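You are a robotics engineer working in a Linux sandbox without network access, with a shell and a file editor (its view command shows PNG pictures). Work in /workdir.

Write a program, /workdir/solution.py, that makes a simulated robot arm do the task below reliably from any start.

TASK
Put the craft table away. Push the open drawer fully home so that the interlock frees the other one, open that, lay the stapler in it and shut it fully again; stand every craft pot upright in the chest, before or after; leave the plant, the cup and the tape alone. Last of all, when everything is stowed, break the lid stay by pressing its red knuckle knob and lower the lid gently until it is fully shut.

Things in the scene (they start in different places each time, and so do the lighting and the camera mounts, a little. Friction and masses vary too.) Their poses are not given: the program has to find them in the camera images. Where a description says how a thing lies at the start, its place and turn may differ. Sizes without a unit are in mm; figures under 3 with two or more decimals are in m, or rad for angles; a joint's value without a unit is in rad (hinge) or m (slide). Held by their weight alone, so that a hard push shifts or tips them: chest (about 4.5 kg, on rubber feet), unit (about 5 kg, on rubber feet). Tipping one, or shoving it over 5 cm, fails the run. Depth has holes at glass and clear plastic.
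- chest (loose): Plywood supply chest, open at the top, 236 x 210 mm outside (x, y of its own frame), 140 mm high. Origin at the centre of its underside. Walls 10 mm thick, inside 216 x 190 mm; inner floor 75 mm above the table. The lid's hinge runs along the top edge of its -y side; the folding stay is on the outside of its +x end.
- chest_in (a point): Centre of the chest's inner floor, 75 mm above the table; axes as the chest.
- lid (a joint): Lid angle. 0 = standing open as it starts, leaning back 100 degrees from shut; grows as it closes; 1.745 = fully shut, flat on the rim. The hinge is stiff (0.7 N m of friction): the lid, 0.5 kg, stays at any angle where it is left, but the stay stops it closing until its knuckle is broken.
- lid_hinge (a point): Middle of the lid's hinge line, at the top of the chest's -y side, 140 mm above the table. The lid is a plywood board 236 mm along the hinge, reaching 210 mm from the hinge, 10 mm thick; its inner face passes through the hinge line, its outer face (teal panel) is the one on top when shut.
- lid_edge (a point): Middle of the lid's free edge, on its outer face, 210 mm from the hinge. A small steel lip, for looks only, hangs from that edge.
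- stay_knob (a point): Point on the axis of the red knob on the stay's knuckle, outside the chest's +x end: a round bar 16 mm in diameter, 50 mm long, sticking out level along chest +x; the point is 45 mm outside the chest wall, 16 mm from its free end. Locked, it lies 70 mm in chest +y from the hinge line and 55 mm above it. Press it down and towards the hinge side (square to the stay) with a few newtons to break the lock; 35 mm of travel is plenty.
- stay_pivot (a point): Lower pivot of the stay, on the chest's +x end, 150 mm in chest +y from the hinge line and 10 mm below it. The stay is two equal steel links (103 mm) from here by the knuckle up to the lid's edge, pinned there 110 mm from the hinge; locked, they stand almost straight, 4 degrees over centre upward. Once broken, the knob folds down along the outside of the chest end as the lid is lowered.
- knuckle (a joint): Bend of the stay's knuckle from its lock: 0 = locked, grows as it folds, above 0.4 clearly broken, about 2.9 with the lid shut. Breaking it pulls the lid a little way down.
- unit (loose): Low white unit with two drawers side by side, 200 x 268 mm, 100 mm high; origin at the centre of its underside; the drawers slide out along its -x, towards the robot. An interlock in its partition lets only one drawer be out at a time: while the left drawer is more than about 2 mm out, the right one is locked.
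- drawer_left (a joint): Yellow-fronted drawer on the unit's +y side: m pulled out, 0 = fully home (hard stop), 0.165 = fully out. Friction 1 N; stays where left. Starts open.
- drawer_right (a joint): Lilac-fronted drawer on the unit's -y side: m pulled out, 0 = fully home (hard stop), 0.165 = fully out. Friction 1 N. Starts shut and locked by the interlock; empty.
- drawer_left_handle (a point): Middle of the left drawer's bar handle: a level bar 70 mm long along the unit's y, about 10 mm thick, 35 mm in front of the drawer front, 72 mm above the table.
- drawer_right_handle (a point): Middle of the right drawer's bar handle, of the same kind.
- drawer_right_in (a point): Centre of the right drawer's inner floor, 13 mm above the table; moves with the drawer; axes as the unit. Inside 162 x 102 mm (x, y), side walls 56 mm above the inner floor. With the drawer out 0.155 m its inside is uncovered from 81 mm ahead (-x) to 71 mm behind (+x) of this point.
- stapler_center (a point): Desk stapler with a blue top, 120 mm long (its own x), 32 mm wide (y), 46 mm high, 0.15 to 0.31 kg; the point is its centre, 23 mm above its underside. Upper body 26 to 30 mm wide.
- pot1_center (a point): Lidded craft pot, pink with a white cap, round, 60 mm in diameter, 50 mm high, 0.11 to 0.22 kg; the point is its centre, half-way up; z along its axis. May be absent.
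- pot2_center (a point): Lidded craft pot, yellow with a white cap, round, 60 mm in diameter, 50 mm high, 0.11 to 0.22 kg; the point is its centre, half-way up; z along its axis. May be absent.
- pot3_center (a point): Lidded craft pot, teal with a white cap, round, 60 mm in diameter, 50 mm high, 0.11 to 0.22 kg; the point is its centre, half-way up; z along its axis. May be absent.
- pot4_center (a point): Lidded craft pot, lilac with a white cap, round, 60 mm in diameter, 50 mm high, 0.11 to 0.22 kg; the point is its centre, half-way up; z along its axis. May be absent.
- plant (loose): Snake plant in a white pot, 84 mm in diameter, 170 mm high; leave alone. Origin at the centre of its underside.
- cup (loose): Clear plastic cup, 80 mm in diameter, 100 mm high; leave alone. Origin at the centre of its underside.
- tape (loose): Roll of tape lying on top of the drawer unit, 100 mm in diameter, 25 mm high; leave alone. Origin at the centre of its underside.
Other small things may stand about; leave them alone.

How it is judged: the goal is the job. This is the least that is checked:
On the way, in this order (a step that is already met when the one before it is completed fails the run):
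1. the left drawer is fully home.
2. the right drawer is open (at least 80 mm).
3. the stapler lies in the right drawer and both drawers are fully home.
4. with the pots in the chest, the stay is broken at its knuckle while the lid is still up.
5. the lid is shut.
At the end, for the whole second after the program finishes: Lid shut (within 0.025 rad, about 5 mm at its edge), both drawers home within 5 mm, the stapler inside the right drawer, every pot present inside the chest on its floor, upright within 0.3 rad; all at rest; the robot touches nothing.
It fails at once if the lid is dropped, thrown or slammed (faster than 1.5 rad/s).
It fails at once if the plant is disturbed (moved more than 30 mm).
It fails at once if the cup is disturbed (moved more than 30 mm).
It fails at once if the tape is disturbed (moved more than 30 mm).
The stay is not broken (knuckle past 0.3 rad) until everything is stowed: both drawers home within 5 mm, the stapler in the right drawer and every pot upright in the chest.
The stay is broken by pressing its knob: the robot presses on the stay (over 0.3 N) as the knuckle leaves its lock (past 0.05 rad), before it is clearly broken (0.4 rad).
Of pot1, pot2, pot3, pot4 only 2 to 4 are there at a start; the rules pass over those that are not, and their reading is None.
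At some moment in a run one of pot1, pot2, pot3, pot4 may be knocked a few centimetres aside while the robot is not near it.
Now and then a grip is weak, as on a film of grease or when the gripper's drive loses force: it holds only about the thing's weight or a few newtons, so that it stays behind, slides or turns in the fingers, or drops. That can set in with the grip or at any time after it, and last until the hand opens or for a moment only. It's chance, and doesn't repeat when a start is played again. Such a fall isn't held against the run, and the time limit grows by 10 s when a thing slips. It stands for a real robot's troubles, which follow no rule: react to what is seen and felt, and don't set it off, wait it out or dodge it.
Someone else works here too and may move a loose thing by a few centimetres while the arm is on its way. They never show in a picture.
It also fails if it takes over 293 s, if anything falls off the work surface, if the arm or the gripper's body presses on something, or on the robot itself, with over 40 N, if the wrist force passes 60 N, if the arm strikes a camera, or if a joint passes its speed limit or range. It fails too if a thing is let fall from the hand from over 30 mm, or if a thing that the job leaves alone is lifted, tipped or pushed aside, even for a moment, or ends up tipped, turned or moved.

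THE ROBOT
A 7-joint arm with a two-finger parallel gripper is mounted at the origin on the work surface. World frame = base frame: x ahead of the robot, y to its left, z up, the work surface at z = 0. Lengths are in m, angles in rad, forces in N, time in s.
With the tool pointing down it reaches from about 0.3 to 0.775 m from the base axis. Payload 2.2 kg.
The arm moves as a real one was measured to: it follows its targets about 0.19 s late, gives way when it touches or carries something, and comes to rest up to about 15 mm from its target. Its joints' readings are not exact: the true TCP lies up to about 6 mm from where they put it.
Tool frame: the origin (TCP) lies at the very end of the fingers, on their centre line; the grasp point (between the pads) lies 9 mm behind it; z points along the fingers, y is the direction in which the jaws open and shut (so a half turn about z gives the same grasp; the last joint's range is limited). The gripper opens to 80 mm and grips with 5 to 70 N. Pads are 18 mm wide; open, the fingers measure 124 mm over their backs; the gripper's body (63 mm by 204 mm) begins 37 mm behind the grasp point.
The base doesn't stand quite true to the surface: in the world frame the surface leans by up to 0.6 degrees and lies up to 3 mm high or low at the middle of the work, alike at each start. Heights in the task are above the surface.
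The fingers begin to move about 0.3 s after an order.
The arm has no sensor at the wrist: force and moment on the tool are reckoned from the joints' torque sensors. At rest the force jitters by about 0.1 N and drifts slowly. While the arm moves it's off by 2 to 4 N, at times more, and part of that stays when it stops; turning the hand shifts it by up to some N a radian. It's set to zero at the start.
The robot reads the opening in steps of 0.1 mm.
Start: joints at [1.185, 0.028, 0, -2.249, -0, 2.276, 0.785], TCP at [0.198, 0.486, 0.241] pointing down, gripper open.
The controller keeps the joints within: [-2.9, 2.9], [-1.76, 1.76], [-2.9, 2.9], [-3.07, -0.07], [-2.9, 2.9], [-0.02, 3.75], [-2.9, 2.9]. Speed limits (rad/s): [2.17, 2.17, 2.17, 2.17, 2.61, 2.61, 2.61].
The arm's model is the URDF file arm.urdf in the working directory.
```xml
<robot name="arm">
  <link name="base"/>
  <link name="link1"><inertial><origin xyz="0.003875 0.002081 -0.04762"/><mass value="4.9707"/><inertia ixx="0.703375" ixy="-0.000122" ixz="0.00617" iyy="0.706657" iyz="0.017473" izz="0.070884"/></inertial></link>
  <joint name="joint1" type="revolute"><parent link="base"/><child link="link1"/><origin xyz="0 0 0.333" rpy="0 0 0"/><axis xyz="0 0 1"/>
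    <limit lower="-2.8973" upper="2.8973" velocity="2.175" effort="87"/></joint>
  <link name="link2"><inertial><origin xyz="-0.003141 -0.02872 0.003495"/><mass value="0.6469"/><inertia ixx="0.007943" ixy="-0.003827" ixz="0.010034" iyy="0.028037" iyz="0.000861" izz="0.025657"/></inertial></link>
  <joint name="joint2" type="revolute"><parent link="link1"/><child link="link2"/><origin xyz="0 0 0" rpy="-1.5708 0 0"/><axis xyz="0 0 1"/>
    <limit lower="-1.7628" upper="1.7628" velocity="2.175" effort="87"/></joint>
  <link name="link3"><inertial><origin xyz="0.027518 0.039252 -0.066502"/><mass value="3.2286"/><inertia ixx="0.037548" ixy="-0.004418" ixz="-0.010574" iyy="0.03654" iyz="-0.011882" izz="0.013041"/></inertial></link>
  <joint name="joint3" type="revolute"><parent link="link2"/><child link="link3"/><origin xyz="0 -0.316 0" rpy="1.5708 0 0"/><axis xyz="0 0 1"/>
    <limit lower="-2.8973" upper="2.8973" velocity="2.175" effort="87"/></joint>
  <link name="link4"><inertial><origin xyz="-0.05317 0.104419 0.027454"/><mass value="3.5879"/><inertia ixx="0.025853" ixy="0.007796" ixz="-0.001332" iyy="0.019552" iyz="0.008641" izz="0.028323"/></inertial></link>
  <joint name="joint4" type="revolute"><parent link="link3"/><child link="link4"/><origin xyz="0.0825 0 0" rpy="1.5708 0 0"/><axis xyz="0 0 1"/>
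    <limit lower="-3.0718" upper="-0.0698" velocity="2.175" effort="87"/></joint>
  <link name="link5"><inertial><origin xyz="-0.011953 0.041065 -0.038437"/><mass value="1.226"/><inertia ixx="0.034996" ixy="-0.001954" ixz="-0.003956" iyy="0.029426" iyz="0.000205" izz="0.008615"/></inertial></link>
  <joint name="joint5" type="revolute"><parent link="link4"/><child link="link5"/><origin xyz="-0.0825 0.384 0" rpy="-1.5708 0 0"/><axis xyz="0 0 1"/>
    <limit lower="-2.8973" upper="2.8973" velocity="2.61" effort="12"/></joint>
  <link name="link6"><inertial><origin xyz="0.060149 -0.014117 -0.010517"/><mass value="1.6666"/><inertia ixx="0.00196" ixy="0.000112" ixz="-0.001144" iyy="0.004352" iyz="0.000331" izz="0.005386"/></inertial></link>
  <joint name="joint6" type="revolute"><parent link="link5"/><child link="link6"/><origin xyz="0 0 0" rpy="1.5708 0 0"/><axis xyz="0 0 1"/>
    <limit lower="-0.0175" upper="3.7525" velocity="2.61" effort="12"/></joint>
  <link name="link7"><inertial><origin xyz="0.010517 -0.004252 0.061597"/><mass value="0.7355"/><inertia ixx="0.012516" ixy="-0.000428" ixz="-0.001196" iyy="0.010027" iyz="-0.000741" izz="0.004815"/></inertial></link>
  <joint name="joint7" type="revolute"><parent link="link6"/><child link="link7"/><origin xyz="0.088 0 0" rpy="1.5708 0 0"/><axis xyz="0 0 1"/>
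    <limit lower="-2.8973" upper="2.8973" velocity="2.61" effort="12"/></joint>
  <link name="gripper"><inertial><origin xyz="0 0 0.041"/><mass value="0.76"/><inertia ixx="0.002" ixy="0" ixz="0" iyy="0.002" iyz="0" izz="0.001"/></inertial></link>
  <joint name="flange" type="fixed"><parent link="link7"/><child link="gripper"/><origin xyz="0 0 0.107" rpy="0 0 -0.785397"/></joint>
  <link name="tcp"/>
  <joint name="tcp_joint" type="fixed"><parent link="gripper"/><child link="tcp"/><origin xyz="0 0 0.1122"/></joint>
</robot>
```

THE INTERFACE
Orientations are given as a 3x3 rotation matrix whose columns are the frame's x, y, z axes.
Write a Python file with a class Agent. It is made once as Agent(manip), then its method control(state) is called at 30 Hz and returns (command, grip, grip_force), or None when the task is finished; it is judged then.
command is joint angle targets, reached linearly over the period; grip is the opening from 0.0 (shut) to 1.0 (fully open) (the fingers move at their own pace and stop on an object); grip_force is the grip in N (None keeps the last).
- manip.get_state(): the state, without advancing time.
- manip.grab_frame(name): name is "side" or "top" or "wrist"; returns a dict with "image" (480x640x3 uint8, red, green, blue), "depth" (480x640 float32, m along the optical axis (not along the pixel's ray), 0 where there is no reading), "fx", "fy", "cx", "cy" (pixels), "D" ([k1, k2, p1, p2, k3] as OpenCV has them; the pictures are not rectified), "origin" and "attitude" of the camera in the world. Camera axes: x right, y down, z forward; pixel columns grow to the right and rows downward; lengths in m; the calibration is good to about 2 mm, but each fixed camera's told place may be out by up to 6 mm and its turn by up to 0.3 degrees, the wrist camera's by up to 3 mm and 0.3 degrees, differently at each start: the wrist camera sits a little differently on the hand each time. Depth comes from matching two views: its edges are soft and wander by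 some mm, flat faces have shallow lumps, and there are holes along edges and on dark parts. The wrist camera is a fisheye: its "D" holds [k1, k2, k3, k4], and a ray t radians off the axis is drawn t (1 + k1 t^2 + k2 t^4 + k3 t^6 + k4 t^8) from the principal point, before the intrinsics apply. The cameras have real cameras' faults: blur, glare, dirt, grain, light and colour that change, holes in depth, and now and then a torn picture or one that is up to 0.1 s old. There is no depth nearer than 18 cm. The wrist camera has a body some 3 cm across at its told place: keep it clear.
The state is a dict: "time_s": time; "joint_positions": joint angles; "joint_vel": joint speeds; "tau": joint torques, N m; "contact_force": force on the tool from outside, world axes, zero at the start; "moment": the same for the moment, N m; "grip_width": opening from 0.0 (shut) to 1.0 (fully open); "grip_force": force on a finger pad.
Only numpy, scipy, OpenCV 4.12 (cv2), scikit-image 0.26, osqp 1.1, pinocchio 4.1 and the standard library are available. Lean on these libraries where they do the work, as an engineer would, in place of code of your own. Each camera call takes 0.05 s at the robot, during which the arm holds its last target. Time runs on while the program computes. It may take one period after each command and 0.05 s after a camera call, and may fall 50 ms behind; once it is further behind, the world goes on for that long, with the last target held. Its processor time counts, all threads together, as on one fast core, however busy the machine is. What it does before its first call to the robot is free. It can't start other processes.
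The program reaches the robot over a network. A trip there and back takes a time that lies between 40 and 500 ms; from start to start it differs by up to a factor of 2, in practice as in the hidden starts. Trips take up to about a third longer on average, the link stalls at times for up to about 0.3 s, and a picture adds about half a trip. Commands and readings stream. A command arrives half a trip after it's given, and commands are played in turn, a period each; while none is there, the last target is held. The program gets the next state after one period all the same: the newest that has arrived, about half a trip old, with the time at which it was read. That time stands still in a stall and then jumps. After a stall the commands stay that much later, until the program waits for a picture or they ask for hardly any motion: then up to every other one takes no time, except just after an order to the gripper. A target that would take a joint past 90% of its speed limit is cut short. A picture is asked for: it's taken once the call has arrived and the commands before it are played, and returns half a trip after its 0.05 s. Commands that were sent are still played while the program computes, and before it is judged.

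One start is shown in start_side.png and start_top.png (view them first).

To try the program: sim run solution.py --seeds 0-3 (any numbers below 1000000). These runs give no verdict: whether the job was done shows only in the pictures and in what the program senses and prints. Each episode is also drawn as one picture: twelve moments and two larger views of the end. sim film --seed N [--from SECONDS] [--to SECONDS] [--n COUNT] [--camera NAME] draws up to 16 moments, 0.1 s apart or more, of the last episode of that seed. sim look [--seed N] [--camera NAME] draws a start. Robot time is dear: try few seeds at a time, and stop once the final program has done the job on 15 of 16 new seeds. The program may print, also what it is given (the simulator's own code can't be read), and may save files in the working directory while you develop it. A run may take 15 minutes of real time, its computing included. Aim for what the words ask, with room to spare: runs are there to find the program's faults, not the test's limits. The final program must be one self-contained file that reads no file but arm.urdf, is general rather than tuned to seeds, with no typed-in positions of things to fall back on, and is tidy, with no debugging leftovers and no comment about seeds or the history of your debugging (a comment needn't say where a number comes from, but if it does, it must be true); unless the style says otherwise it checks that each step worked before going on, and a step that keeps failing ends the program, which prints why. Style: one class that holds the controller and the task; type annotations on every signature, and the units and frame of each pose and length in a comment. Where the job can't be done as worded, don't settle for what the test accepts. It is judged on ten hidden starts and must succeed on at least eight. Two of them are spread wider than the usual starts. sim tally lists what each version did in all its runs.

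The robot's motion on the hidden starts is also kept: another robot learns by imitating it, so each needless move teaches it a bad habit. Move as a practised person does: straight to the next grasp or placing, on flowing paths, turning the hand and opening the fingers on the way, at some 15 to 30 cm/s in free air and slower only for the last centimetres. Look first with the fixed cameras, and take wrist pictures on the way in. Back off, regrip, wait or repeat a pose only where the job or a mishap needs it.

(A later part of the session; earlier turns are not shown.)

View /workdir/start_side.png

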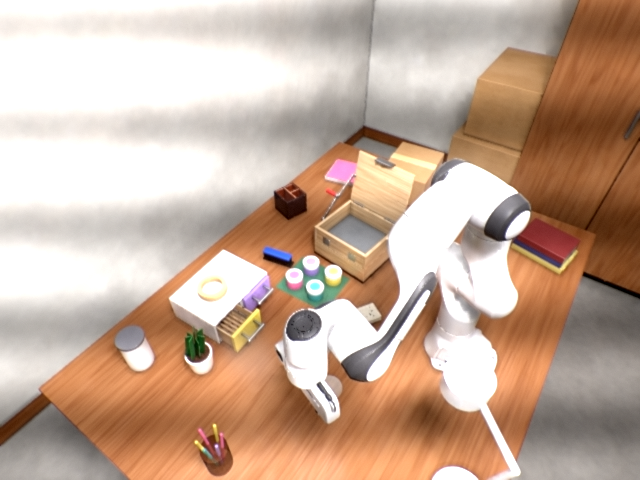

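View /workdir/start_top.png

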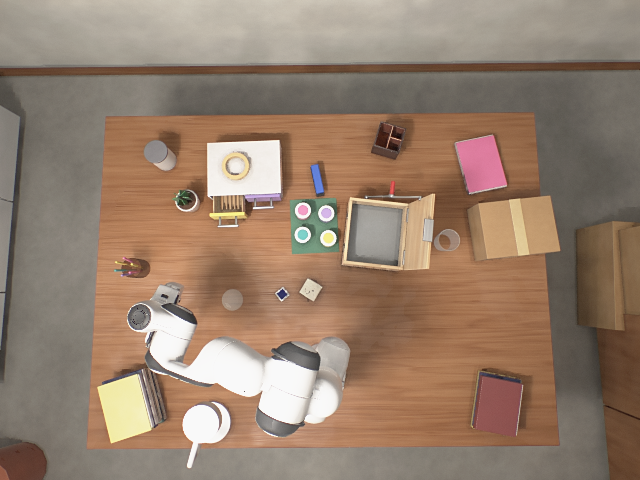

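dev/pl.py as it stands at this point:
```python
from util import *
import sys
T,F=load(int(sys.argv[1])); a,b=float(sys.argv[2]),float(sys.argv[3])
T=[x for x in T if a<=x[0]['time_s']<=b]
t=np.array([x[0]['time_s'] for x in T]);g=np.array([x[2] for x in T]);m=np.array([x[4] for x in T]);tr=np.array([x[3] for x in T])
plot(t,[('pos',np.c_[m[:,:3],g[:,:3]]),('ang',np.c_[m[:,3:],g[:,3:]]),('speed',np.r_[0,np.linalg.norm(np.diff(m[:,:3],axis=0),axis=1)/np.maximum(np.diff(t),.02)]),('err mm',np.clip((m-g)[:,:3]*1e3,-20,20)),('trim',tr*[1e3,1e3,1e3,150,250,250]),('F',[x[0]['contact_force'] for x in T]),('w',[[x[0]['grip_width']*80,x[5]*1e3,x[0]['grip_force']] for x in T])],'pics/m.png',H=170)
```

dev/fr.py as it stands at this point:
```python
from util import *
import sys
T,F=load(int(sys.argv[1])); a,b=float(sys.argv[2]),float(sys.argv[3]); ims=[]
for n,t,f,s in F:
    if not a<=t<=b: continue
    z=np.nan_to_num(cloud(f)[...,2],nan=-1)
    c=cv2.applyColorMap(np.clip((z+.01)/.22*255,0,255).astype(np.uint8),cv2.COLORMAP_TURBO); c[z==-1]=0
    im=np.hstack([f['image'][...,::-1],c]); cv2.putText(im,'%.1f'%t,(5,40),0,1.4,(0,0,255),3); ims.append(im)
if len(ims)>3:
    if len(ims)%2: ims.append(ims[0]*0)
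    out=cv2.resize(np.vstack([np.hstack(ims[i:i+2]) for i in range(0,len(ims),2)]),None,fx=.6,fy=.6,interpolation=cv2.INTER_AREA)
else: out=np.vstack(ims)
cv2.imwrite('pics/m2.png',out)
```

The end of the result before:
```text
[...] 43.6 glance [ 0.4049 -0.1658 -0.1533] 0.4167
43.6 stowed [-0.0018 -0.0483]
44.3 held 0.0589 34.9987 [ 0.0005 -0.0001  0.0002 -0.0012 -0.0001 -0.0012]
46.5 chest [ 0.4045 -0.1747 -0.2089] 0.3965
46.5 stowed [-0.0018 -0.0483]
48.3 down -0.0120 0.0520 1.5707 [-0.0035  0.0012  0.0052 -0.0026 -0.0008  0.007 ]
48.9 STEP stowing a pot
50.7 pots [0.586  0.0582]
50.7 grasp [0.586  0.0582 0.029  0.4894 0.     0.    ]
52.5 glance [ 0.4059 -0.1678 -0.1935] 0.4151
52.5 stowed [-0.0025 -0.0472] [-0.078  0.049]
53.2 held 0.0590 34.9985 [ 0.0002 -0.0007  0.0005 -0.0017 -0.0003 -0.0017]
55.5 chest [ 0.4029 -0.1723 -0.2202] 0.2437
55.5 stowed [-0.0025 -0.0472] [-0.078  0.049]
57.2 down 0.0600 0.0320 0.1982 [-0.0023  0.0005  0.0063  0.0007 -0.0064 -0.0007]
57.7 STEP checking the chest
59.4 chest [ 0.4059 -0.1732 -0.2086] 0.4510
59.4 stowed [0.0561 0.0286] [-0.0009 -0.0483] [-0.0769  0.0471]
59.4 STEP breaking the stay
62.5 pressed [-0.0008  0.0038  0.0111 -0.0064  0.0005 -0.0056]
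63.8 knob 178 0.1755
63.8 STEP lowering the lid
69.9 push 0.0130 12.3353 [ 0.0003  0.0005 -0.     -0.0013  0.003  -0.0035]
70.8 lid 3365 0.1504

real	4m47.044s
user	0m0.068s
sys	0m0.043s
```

```bash
cd /workdir; python3 dev/pl.py 1 14 41; cp pics/m.png pics/m3.png; python3 dev/pl.py 1 41 73; python3 dev/fr.py 1 23 34; sim film --seed 0 --from 25 --to 32.5 --n 16 --camera wrist
```

View /workdir/pics/film_15_0.png

View /workdir/pics/m3.png

View /workdir/pics/m.png

```text
picture: /workdir/pics/part_1_0.png
```

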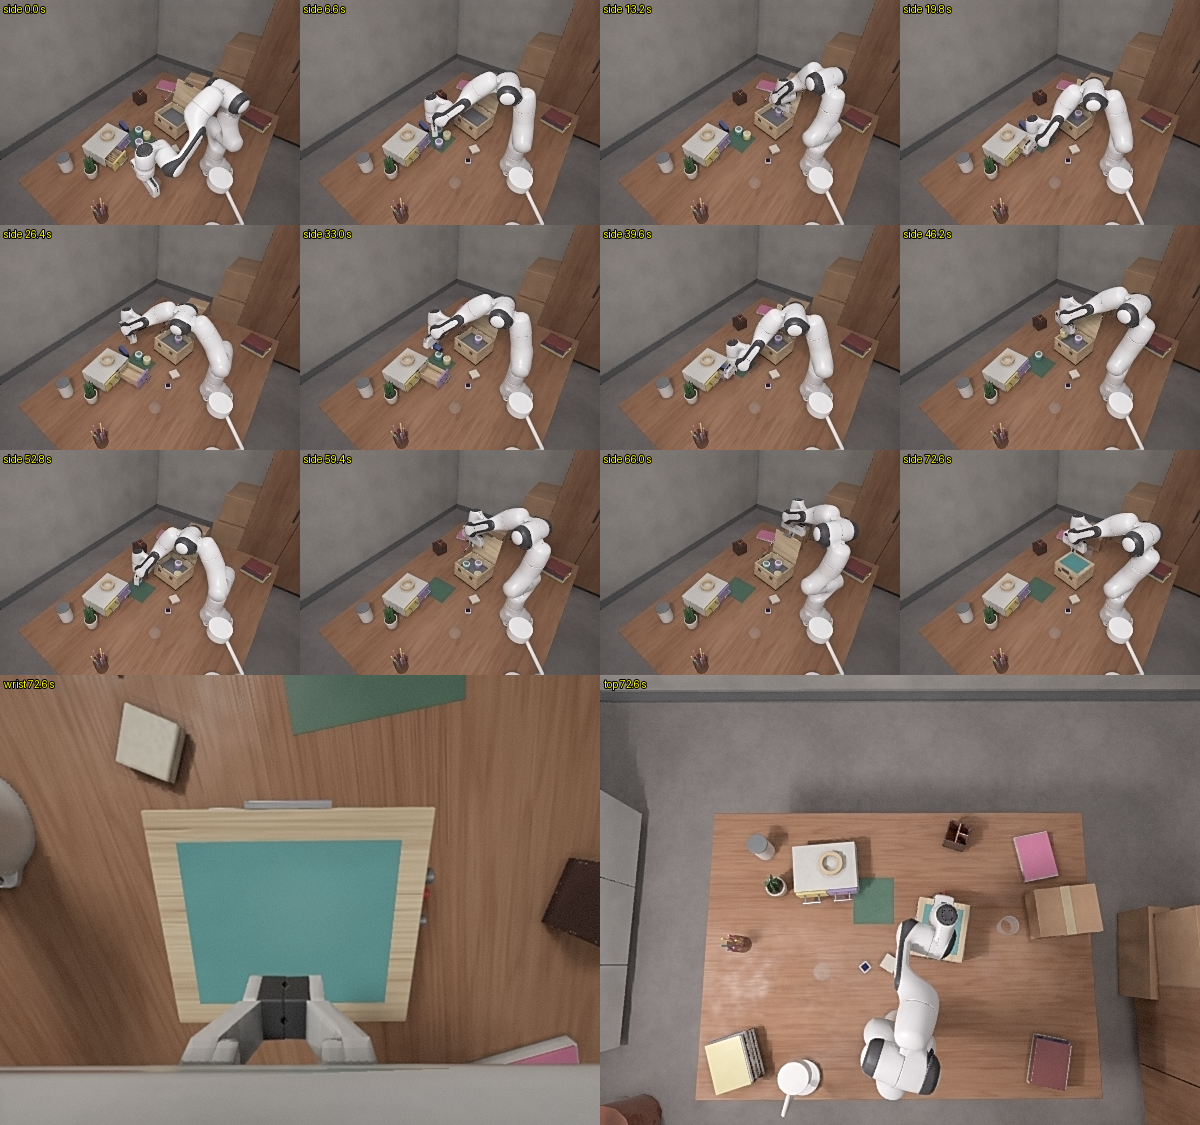

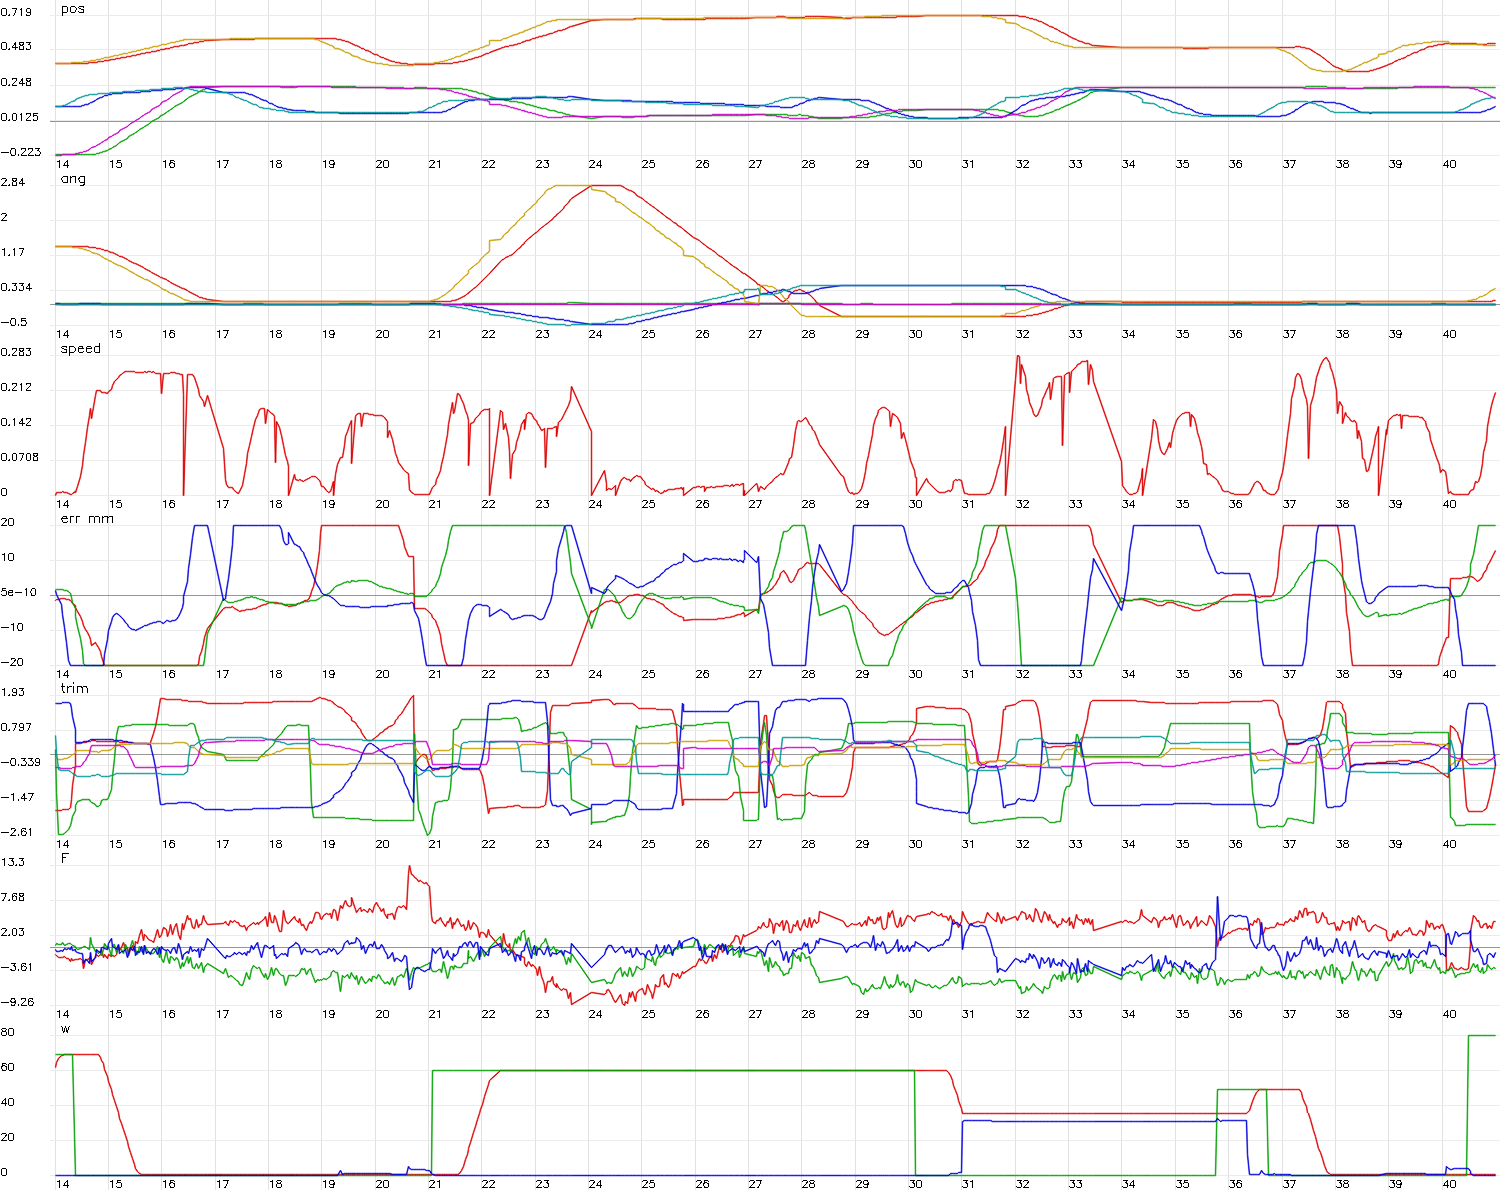

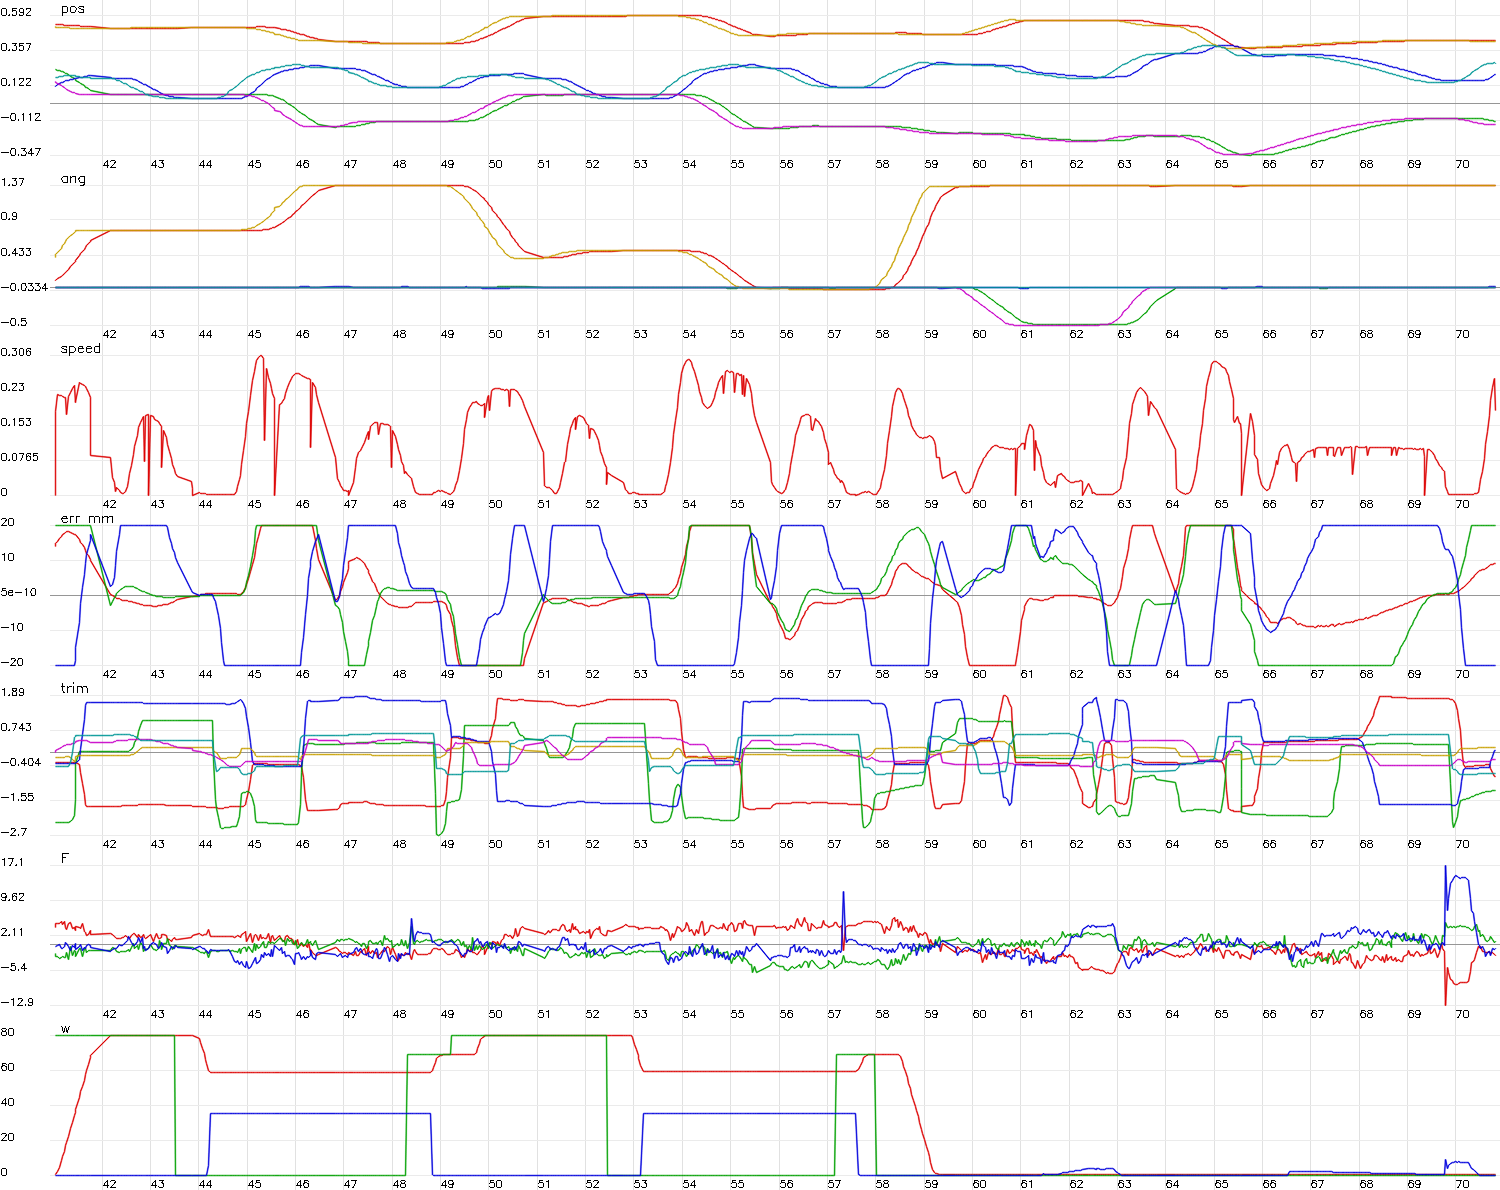

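```bash
cd /workdir; sim film --seed 0 --from 30 --to 37.5 --n 16 --camera wrist
```

View /workdir/pics/m2.png

```text
picture: /workdir/pics/part_2_0.png
```

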